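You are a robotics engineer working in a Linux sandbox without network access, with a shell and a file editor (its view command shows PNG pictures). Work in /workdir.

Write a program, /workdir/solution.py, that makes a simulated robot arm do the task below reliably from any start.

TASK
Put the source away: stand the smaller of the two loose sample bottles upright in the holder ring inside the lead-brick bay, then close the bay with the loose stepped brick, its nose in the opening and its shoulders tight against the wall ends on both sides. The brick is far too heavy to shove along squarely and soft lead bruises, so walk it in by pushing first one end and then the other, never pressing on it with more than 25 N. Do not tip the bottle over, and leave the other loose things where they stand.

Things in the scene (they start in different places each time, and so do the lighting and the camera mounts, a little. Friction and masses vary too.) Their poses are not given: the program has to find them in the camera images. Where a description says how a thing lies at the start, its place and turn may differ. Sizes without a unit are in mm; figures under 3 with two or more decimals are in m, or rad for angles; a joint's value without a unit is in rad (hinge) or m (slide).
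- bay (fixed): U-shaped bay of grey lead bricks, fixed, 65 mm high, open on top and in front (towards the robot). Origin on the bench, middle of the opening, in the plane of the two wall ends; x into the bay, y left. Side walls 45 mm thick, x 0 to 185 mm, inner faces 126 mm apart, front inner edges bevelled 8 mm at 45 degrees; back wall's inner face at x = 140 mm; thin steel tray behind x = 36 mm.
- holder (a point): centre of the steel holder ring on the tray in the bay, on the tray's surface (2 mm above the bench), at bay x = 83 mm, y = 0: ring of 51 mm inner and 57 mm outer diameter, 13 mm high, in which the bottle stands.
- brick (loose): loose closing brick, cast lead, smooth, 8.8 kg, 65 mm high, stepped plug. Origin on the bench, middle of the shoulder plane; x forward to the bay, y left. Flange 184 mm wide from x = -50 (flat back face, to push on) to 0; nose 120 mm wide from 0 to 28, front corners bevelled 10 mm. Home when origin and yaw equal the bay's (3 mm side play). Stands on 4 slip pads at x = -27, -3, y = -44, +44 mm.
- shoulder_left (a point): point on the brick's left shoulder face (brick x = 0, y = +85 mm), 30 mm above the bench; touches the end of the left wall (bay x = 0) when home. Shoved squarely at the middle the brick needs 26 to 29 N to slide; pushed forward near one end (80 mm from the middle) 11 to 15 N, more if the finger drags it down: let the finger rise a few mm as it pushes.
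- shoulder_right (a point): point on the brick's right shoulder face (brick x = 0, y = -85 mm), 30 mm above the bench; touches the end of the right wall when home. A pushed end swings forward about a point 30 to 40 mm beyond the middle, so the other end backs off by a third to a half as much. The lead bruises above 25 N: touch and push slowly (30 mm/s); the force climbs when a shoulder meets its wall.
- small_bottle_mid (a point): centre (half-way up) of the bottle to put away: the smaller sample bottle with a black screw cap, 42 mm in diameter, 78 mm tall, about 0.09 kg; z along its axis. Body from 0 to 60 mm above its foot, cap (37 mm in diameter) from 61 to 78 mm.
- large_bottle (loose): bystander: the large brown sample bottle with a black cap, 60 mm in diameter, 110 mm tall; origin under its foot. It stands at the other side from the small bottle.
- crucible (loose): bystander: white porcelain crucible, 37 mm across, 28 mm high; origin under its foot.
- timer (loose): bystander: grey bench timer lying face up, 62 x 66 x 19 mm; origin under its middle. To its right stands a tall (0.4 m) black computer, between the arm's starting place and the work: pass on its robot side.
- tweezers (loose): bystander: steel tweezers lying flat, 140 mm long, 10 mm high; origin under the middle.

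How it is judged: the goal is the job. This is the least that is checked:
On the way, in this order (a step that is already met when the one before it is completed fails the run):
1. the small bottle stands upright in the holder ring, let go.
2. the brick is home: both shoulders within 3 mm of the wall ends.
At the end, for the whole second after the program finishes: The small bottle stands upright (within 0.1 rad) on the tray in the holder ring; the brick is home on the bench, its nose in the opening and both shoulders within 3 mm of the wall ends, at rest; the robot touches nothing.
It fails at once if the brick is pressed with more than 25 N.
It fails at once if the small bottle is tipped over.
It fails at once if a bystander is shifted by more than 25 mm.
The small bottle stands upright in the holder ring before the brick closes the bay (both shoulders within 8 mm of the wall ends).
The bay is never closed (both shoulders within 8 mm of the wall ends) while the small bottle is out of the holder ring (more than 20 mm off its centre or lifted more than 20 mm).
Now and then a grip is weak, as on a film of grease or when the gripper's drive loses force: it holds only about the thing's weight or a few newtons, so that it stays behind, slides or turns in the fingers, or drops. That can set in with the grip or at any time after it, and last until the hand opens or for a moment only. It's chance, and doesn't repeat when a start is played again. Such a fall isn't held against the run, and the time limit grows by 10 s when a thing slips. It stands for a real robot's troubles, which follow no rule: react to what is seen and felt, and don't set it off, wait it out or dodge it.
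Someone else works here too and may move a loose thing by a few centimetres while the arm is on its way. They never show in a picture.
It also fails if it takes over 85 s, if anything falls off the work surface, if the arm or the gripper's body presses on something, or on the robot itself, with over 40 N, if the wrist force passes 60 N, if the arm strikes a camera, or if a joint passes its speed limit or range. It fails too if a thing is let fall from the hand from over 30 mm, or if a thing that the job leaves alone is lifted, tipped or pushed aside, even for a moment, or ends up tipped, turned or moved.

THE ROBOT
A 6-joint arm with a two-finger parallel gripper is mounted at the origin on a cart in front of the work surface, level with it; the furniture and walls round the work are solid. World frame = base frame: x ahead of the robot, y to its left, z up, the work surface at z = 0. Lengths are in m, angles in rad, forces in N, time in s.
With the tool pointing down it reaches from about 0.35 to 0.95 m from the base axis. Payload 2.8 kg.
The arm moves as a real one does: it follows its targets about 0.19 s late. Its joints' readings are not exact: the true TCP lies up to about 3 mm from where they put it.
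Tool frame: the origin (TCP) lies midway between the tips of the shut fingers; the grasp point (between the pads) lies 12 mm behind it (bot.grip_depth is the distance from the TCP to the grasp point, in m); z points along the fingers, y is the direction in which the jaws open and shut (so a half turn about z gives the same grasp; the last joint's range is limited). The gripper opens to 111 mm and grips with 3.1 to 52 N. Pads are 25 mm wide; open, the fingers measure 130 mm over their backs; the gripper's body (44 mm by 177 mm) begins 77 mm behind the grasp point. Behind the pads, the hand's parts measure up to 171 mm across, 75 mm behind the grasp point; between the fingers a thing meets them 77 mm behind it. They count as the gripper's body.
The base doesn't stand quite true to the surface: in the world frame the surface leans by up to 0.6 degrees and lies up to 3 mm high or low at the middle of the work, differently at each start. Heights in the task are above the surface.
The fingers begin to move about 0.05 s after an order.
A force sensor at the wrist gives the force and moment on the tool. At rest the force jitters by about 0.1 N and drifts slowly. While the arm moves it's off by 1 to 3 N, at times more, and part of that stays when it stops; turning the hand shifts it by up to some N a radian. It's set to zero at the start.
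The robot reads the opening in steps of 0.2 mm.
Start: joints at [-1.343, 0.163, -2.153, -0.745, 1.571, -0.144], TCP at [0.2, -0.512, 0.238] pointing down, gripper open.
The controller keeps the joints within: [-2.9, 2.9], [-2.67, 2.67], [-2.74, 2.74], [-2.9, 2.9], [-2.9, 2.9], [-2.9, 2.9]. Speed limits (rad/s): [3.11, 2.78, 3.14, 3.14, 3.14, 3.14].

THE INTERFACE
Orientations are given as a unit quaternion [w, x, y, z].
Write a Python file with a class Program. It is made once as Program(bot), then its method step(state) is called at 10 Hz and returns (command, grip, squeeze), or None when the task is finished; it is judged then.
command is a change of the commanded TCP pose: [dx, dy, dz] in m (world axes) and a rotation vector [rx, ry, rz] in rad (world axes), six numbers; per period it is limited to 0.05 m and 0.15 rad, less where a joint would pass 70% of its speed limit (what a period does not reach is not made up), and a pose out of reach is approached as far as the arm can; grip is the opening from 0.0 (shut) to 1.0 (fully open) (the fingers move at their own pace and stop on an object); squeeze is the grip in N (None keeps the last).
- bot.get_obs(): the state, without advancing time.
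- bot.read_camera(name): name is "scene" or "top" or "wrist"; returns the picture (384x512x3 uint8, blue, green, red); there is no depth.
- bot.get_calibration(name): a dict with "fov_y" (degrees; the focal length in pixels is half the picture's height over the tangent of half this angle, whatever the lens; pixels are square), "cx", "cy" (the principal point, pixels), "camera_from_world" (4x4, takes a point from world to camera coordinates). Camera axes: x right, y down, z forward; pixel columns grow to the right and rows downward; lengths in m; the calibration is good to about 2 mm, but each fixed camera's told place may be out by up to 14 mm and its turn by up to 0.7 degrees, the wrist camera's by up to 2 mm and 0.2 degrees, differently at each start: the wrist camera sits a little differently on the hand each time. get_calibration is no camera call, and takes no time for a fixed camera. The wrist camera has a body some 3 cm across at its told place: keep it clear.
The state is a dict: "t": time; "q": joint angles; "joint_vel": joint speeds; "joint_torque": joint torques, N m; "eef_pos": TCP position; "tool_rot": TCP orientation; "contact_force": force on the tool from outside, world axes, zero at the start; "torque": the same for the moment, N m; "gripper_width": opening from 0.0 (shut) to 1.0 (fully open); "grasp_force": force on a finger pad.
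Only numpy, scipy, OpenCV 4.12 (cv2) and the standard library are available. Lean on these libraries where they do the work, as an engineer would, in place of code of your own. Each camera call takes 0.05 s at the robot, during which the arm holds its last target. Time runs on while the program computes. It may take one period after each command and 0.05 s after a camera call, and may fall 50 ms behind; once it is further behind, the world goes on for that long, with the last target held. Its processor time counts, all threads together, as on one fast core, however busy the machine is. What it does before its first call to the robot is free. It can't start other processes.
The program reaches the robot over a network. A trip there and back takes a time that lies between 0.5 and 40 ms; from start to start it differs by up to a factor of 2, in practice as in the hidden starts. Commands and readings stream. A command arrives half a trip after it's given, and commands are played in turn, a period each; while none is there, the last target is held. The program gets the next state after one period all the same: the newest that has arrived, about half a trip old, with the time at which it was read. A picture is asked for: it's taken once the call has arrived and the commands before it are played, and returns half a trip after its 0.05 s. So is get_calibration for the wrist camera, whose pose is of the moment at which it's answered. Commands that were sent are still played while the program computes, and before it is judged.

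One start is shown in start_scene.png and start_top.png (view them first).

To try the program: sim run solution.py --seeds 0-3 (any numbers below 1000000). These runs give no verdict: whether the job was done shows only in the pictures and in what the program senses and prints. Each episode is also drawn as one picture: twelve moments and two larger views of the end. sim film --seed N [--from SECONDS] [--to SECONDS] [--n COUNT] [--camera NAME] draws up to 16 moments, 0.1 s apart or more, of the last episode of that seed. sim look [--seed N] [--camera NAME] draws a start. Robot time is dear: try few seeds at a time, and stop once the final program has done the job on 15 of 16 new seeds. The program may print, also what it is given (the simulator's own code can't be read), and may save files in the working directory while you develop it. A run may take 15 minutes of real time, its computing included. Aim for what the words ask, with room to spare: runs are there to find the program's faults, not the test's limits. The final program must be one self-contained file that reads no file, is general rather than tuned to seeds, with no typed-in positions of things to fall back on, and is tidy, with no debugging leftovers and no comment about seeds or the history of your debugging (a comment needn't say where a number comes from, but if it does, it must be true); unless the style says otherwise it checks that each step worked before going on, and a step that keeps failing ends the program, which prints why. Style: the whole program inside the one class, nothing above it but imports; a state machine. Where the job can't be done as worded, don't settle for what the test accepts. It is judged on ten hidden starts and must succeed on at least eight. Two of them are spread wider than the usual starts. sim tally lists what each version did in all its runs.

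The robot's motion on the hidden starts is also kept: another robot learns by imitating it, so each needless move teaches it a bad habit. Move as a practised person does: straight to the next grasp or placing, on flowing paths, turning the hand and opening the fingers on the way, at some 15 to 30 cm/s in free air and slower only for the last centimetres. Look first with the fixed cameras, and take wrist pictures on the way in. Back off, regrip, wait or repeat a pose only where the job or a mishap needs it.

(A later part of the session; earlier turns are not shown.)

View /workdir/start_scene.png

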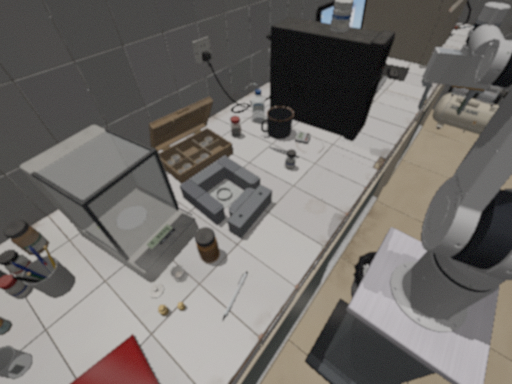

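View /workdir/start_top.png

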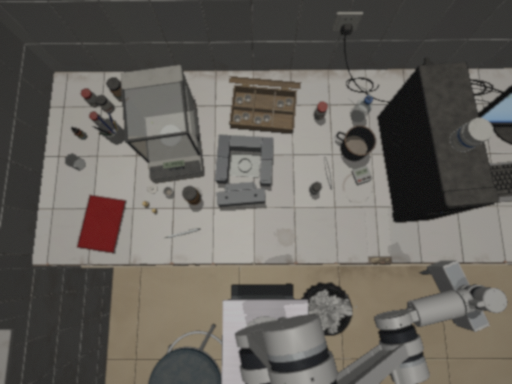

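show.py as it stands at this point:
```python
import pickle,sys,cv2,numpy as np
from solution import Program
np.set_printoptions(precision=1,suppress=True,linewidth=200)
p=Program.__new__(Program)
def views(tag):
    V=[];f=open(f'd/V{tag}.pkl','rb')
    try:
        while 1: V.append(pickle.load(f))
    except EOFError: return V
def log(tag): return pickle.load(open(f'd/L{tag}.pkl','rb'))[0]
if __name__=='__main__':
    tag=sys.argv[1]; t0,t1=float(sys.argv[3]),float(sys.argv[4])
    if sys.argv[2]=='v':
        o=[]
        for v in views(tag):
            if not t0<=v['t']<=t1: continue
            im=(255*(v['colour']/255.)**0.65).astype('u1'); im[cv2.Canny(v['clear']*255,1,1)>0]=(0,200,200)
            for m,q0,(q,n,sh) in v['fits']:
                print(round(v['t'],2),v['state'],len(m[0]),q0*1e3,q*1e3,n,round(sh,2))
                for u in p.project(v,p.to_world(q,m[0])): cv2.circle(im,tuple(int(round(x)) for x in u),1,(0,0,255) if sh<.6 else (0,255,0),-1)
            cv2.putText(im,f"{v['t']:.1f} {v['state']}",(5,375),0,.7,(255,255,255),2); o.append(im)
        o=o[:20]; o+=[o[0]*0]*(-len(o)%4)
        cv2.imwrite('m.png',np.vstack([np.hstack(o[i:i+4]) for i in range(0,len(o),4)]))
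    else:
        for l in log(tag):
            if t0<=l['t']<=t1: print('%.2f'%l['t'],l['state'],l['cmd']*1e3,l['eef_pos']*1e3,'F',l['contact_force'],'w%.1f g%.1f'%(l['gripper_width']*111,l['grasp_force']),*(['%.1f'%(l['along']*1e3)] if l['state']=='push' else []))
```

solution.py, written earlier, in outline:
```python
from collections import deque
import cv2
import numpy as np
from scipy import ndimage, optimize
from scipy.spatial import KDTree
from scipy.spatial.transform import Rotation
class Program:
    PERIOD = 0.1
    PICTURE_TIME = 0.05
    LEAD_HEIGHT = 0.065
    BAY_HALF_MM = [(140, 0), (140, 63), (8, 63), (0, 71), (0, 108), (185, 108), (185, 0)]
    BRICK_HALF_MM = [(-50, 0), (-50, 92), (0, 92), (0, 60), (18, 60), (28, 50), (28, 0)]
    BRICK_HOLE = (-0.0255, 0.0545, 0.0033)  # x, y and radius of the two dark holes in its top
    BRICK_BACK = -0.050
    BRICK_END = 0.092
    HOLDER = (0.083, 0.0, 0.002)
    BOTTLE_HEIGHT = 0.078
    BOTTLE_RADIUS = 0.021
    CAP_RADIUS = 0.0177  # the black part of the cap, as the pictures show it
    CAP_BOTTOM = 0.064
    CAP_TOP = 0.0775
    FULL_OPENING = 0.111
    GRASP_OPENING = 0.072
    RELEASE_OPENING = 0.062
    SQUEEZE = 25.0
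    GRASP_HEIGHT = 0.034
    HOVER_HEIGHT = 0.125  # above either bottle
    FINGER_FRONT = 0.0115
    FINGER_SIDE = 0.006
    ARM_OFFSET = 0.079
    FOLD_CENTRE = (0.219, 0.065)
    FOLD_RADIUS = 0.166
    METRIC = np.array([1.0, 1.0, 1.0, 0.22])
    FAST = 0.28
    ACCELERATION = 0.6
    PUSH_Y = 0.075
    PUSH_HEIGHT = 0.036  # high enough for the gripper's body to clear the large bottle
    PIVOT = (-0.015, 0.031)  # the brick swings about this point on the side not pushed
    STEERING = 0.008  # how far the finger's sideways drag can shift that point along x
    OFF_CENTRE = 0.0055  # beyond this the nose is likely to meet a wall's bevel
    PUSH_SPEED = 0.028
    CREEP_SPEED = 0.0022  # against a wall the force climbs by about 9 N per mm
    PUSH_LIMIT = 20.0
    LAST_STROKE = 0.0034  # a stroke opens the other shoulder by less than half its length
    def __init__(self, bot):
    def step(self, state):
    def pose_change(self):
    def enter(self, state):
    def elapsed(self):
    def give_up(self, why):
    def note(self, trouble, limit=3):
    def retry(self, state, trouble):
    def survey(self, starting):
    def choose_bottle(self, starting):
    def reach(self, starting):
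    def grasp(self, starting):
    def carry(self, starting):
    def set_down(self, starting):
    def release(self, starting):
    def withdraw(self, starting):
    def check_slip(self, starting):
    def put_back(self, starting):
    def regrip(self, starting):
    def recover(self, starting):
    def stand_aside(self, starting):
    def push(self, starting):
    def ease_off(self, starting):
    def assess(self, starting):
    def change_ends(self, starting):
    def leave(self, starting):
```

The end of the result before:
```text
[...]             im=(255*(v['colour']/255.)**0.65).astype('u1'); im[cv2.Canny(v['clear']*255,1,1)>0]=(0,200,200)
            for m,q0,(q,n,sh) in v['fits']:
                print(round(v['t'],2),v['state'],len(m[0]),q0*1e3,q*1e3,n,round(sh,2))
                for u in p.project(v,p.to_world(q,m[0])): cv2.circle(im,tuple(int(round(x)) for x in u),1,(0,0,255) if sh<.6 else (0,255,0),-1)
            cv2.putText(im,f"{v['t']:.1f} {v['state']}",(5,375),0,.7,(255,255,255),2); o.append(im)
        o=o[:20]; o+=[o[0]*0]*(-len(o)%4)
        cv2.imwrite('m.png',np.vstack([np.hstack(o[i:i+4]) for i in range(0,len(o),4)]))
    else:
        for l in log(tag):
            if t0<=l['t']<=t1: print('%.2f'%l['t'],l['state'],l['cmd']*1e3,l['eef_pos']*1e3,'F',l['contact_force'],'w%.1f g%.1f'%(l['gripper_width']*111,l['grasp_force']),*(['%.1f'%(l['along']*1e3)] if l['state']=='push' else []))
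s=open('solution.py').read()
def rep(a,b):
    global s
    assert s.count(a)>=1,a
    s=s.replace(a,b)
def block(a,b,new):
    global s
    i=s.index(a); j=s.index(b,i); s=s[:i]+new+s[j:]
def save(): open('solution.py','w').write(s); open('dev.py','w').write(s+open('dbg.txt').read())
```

```bash
cd /workdir && sim run dev.py --seeds 206-207; sed -n 785,822p solution.py
```

```text
seed 206: stopped at 7.31 s: the arm or the gripper's body pressed on something with over 40 N (gripper body/arm wrist3 on balance_c5) (7.31 s, 0.23 s of it while the program computed)
  peaks (forces smoothed over 0.04 s; joint_speed as a share of its limit): {'wrist_N': 55.03, 'joint_speed': 0.44}; upsets: ['small_bottle was moved 22 mm at 3.6 s']
  printed:
    tag 8762
seed 207: ran (44.47 s, 0.12 s of it while the program computed)
  peaks (forces smoothed over 0.04 s; joint_speed as a share of its limit): {'wrist_N': 38.28, 'joint_speed': 0.27}; upsets: ['small_bottle was moved 16 mm at 3.0 s']
  printed:
    tag 6246
    Giving up: the brick will not go home
    (0.08, reach) (5.17, grasp) (5.58, carry) (8.48, set_down) (9.28, release) (9.58, withdraw, [0.8, -0.7, 2.9]) (11.78, push, [29.8, 43.5], -2.0) (13.76, change_ends, [7.9, 56.1], 0.6, F32.0, B, n21.7) (17.52, change_ends, [34.2, 7.9], -1.0, F32.0, B, n12.0) (20.39, change_ends, [8.3, 22.3], 0.2, F36.1, B, n7.1) (22.97, change_ends, [14.1, 8.3], -0.1, F37.8, B, n3.7) (25.13, change_ends, [8.3, 11.6], 0.2, F35.0, B, n2.8) (27.3, change_ends, [8.9, 8.4], 0.2, F31.4, B, n2.7) (29.27, change_ends, [9.7, 10.0], 0.5, F25.1, B, n3.5) (31.34, change_ends, [7.4, 8.4], 0.3, F36.4, B, n2.9) (33.31, change_ends, [9.7, 9.1], 0.6, F30.6, B, n3.7) (35.27, change_ends, [7.1, 8.5], 0.3, F29.3, B, n2.9) (37.25, change_ends, [9.8, 9.0], 0.6, F31.5, B, n3.7) (39.22, change_ends, [7.0, 8.5], 0.3, F31.8, B, n2.9) (41.18, change_ends, [9.7, 8.7], 0.6, F30.5, B, n3.8) (43.16, None)
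seed 206 drawn, picture: /workdir/pics/film_69_206.png
seed 207 drawn, picture: /workdir/pics/film_69_207.png
2 run
                 (rim[~near], normals[~near], False),
                 (normals[near] * (self.CAP_RADIUS - 0.001) + [0, 0, self.CAP_TOP], -normals[near], True),
                 (normals[near] * self.BOTTLE_RADIUS + [0, 0, 0.003], normals[near], False),
                 (sides * self.BOTTLE_RADIUS + heights * [0, 0, 1], sides, False)]
        if not near.any():
            parts = [(rim, normals, True)]
        model = np.vstack([part[0] for part in parts]), np.vstack([part[1] for part in parts])
        return model, np.concatenate([np.full(len(points), dark) for points, _, dark in parts])

    def find_cap(self, view, guess, reach):
        """The pose of the upright small bottle near a guess (None if there is none), and its score."""
        bottle = guess
        for within in (reach, 0.005):
            model, dark = self.bottle_outline(view, bottle)
            bottle, score = self.search(view, model, bottle, within, [0], 0.001, dark)
        spread = np.array([0.005, 0.005, 0.002, 1e-4])
        cap = self.cap_outline(view, bottle)
        refined, _, share = self.refine(view, cap, bottle, bottle, spread, True, (0.002, 0.0012))
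        score += 0.25 * share
        if score < 0.65:
            return None, 0.0
        return (refined if share > 0.7 else bottle), score

    def in_ring(self, bottle):
        offset = bottle[:3] - self.to_world(self.bay, self.HOLDER)
        return np.linalg.norm(offset[:2]) < 0.007 and offset[2] < 0.008

    def track_held_bottle(self, view):
        """Update where the bottle sits in the hand; returns how far it has slid down."""
        view = {**view, "clear": np.ones_like(view["clear"])}
        guesses = [np.r_[self.to_world(view["hand"], self.held - [0, 0, slide]), 0]
                   for slide in np.arange(-0.012, 0.046, 0.003)]
        guess = max(guesses, key=lambda g: self.search(view, self.cap_outline(view, g), g, 0.002, [0], 0.001, True)[1])
        spread = np.array([0.002, 0.002, 0.004, 1e-4])
        bottle, _, share = self.refine(view, self.cap_outline(view, guess), guess, guess, spread, True)
        if share < 0.5:
            return 0.0
        before, self.held = self.held, self.to_local(view["hand"], bottle[:3])
```

```bash
cd /workdir && python3 show.py 6246 v 7 21; python3 show.py 6246 l 11.5 14.2
```

View /workdir/m.png

```text
7.71 carry 48 [576.4 -21.9  92.8   0. ] [576.8 -22.   90.1  -0. ] 48 1.0
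7.71 carry 234 [517.5 -95.5   0.   10. ] [518.2 -94.1   1.6  -2.8] 169 0.91
8.28 carry 48 [596.8 -92.5  60.8   0. ] [597.4 -92.6  59.    0. ] 48 0.98
8.28 carry 264 [518.2 -94.1   1.6  -2.8] [519.8 -94.9  -1.8   2. ] 202 0.78
10.15 withdraw 48 [601.8 -95.7   0.2   0. ] [602.  -95.2   0.7  -0. ] 48 1.0
10.15 withdraw 264 [519.8 -94.9  -1.8   2. ] [521.9 -95.2  -1.    7.6] 183 0.77
10.92 withdraw 163 [483.6 -97.2  -1.  -77.8] [485.6 -97.    0.2 -65.2] 113 0.82
11.38 withdraw 142 [485.6 -98.5  -1.  -65.2] [485.2 -98.6   0.2 -67.3] 130 0.82
13.76 assess 162 [ 490.   -99.4   -1.  -243.3] [ 490.3  -99.     0.  -257.6] 74 1.0
13.76 assess 264 [521.9 -95.2  -1.    7.6] [522.3 -95.4  -0.9   7.6] 27 0.74
17.52 assess 134 [502.  -94.8  -0.9 150.4] [502.3 -95.   -0.1 151.2] 62 1.0
17.52 assess 264 [522.3 -95.4  -0.9   7.6] [523.4 -96.   -0.9   7.6] 27 0.96
20.39 assess 159 [507.7 -98.5  -0.9 -56.8] [507.5 -97.5   0.3 -68.3] 86 0.98
20.39 assess 264 [523.4 -96.   -0.9   7.6] [522.8 -96.5  -0.8   7.6] 27 0.96
11.58 withdraw [412.4 -18.5  40.1   7.6] [416.  -16.7  83.2] F [-1.6 -0.1  1.3] w0.4 g0.0
11.68 withdraw [412.4 -18.5  35.    7.6] [416.  -17.7  71. ] F [-0.4  0.2 -0.4] w0.4 g0.0
11.78 push [415.2 -18.7  35.    7.6] [414.4 -18.   55.7] F [ 1.4 -1.1 -0.1] w0.4 g0.0 2.8
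11.88 push [418.  -18.9  35.    7.6] [411.6 -17.5  42.7] F [ 0.2  1.1 -1. ] w0.4 g0.0 5.6
11.98 push [420.8 -19.   35.    7.6] [409.8 -17.1  36.2] F [-0.6  0.2 -1.2] w0.4 g0.0 8.4
12.08 push [423.6 -19.2  35.    7.6] [412.3 -17.7  36. ] F [ 0.5  0.2 -0.7] w0.4 g0.0 11.2
12.18 push [426.4 -19.4  35.    7.6] [417.6 -19.   37.3] F [-0.  -0.6  0.3] w0.4 g0.0 14.0
12.28 push [429.  -19.1  35.2   7.6] [422.6 -20.2  38.5] F [ 0.6 -0.3  0.6] w0.4 g0.0 16.8
12.38 push [431.1 -17.2  35.8   7.6] [424.7 -20.7  37.1] F [-0.5  0.3 -0. ] w0.4 g0.0 19.6
12.48 push [433.3 -15.6  36.3   7.6] [425.8 -21.   35.4] F [-8.1  0.9  3.1] w0.4 g3.8 22.4
12.58 push [435.7 -14.1  36.7   7.6] [426.  -20.8  33.7] F [-14.5  -0.1   5.4] w0.4 g6.9 25.2
12.68 push [438.2 -12.8  37.    7.6] [427.7 -19.9  33.3] F [-10.3  -3.9   0.6] w0.4 g5.0 28.0
12.78 push [440.7 -11.7  37.3   7.6] [429.9 -18.5  33.6] F [-10.7  -2.8  -1.6] w0.4 g4.8 30.8
12.88 push [443.4 -10.7  37.4   7.6] [432.3 -17.   34. ] F [-11.3  -2.   -3.2] w0.4 g4.8 33.6
12.98 push [446.   -9.8  37.6   7.6] [434.8 -15.8  34.3] F [-10.2  -1.6  -3. ] w0.4 g4.7 36.4
13.08 push [448.7  -9.   37.7   7.6] [437.3 -14.6  34.5] F [-9.4 -1.2 -3.5] w0.4 g4.7 39.2
13.18 push [451.1  -8.4  37.7   7.6] [439.9 -13.6  34.6] F [-10.3  -1.4  -3. ] w0.4 g4.7 41.6
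13.28 push [453.   -8.   37.8   7.6] [442.6 -12.8  34.7] F [-10.2  -1.6  -2.1] w0.4 g4.6 43.6
13.38 push [454.6  -7.7  37.8   7.6] [445.1 -12.   34.8] F [-10.2  -1.6  -2.7] w0.4 g4.6 45.3
13.48 ease_off [443.  -11.2  37.8   7.6] [446.  -11.4  34.4] F [-26.5  -2.2   7.8] w0.4 g12.2
13.58 ease_off [437.1 -10.8  37.8   7.6] [446.3 -10.7  34. ] F [-30.6  -1.1   9.5] w0.4 g14.7
13.68 change_ends [431.2 -10.4  36.8   7.6] [446.1 -10.6  34.2] F [-14.   -2.1  -3.7] w0.4 g6.6
13.86 change_ends [425.1 -16.7  36.    7.6] [443.3 -10.8  39.1] F [ 0.4 -0.5 -0.4] w0.4 g0.0
13.96 change_ends [422.8 -25.7  35.9   7.6] [438.8 -11.   39.9] F [ 0.2 -0.4 -0.5] w0.4 g0.0
14.06 change_ends [419.2 -40.6  35.8   7.6] [432.4 -13.3  38.6] F [ 0.5  0.7 -0.5] w0.4 g0.0
14.16 change_ends [414.2 -61.2  35.7   7.6] [426.6 -19.1  36.6] F [-0.3  1.8 -0.8] w0.4 g0.0
```

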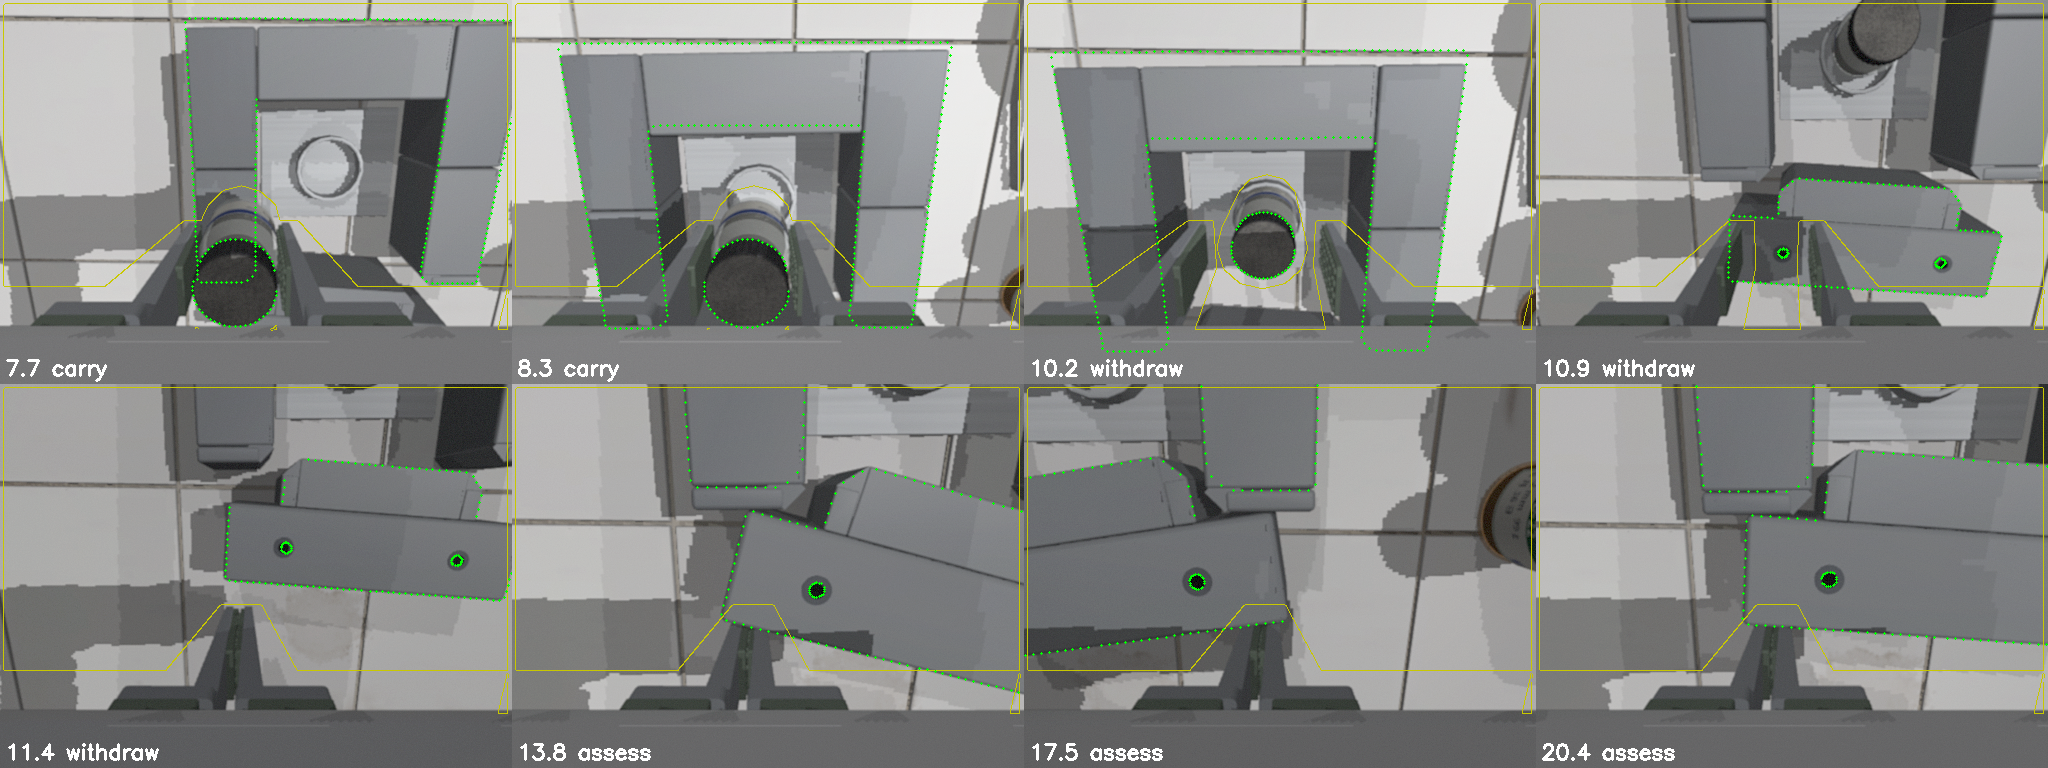

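```bash
cd /workdir && ls d/V*.pkl | wc -l; cat > t11.py <<'E'
import glob,os,sys,cv2,numpy as np
from show import *
from solution import Program as P
def mk(v):
    v=dict(v); g=cv2.cvtColor(v['colour'].astype(np.float32),cv2.COLOR_BGR2GRAY); v['log']=np.log(cv2.GaussianBlur(g,(0,0),0.7)+8); return v
def prog():
    p=P.__new__(P); p.bay_model=p.outline(p.BAY_HALF_MM); p.brick_model=p.outline(p.BRICK_HALF_MM); p.brick_top=p.with_holes(p.brick_model); return p
def tags():
    return [os.path.basename(f)[1:-4] for f in sorted(glob.glob('d/V*.pkl'),key=os.path.getmtime)][::-1]
if __name__=='__main__':
    o=[]
    for t in tags()[:12]:
        v=mk(views(t)[0]); p=prog(); p.find_lead(v); p.find_bottles(v)
        im=v['colour'].copy()
        for tree,c in((p.bulky,(0,255,0)),(p.computer,(0,0,255))):
            for u in p.project(v,np.c_[tree.data,np.zeros(len(tree.data))]): cv2.circle(im,tuple(int(x) for x in u),0,c,-1)
        for l in log(t):
            if l['state'] in('carry','reach'): cv2.circle(im,tuple(int(x) for x in p.project(v,l['eef_pos']*[1,1,0])),1,(255,0,255),-1)
        cv2.putText(im,t,(5,375),0,.7,(255,255,255),2); o.append(im)
        print(t,p.bay*1e3,p.candidates[0]*1e3,v['eye']*1e3)
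    cv2.imwrite('m.png',np.vstack([np.hstack(o[i:i+4]) for i in range(0,len(o),4)]))
E
python3 t11.py; python3 show.py 8762 l 5.8 7.4
```

View /workdir/m.png

```text
21
6246 [504. -94.   0.  10.] [510. 284.   0.   0.] [ 276.    14.2 1375.5]
8762 [814.  25.   0. -80.] [458. 268.   0.   0.] [ 283.4   41.1 1364. ]
3596 [512. -86.   0.  50.] [ 530. -244.    0.    0.] [ 282.3   15.6 1357. ]
3046 [616. -94.   0. -50.] [ 518. -428.    0.    0.] [ 260.3   -3.3 1340.7]
7384 [ 596.  -30.    0. -100.] [514. 216.   0.   0.] [ 281.7   22.2 1367.3]
3556 [ 532.   -4.    0. -120.] [602. 172.   0.   0.] [ 265.8   18.7 1361.5]
5070 [513.  63.   0. -50.] [554. 356.   0.   0.] [ 312.    18.7 1357.8]
4226 [496.  17.   0. -50.] [442. 312.   0.   0.] [ 274.1   34.3 1379.6]
3017 [ 568. -129.    0.  -30.] [490. 344.   0.   0.] [ 293.5   34.2 1340.9]
3642 [ 505.  -27.    0. -100.] [470. 316.   0.   0.] [ 285.9    6.8 1343.2]
3502 [493. -38.   0. -50.] [422. 160.   0.   0.] [ 292.7   31.7 1342.1]
30 [607. -23.   0. 100.] [518. 276.   0.   0.] [ 272.8   41.5 1343.8]
5.82 carry [ 466.6  299.4   87.1 -120.6] [464.7 298.1  34.9] F [ 0.6 -0.2 -2.2] w40.5 g25.0
5.92 carry [ 467.5  298.8  107.  -120.5] [464.8 298.1  47. ] F [-0.8  1.3 -1.3] w40.5 g25.0
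6.02 carry [ 474.1  294.5  120.5 -119.9] [465.8 298.6  65. ] F [-0.4 -1.5 -1.5] w40.5 g25.0
6.12 carry [ 487.4  286.4  128.1 -118.7] [465.4 298.4  84.1] F [ 1.6 -1.3 -2. ] w40.5 g25.0
6.30 carry [ 501.   277.7  129.  -117.4] [466.7 298.3 112.9] F [ 0.2  0.9 -0.1] w40.5 g25.0
6.40 carry [ 519.4  265.7  129.  -115.7] [471.6 295.3 119.3] F [-0.6  1.3 -0.5] w40.5 g25.0
6.50 carry [ 542.8  250.4  129.  -113.5] [483.3 288.4 124. ] F [ 0.6  1.3 -1.4] w40.5 g25.0
6.60 carry [ 566.2  235.1  129.  -111.3] [500.8 278.5 129.7] F [-1.2  0.2 -0.6] w40.5 g25.0
```

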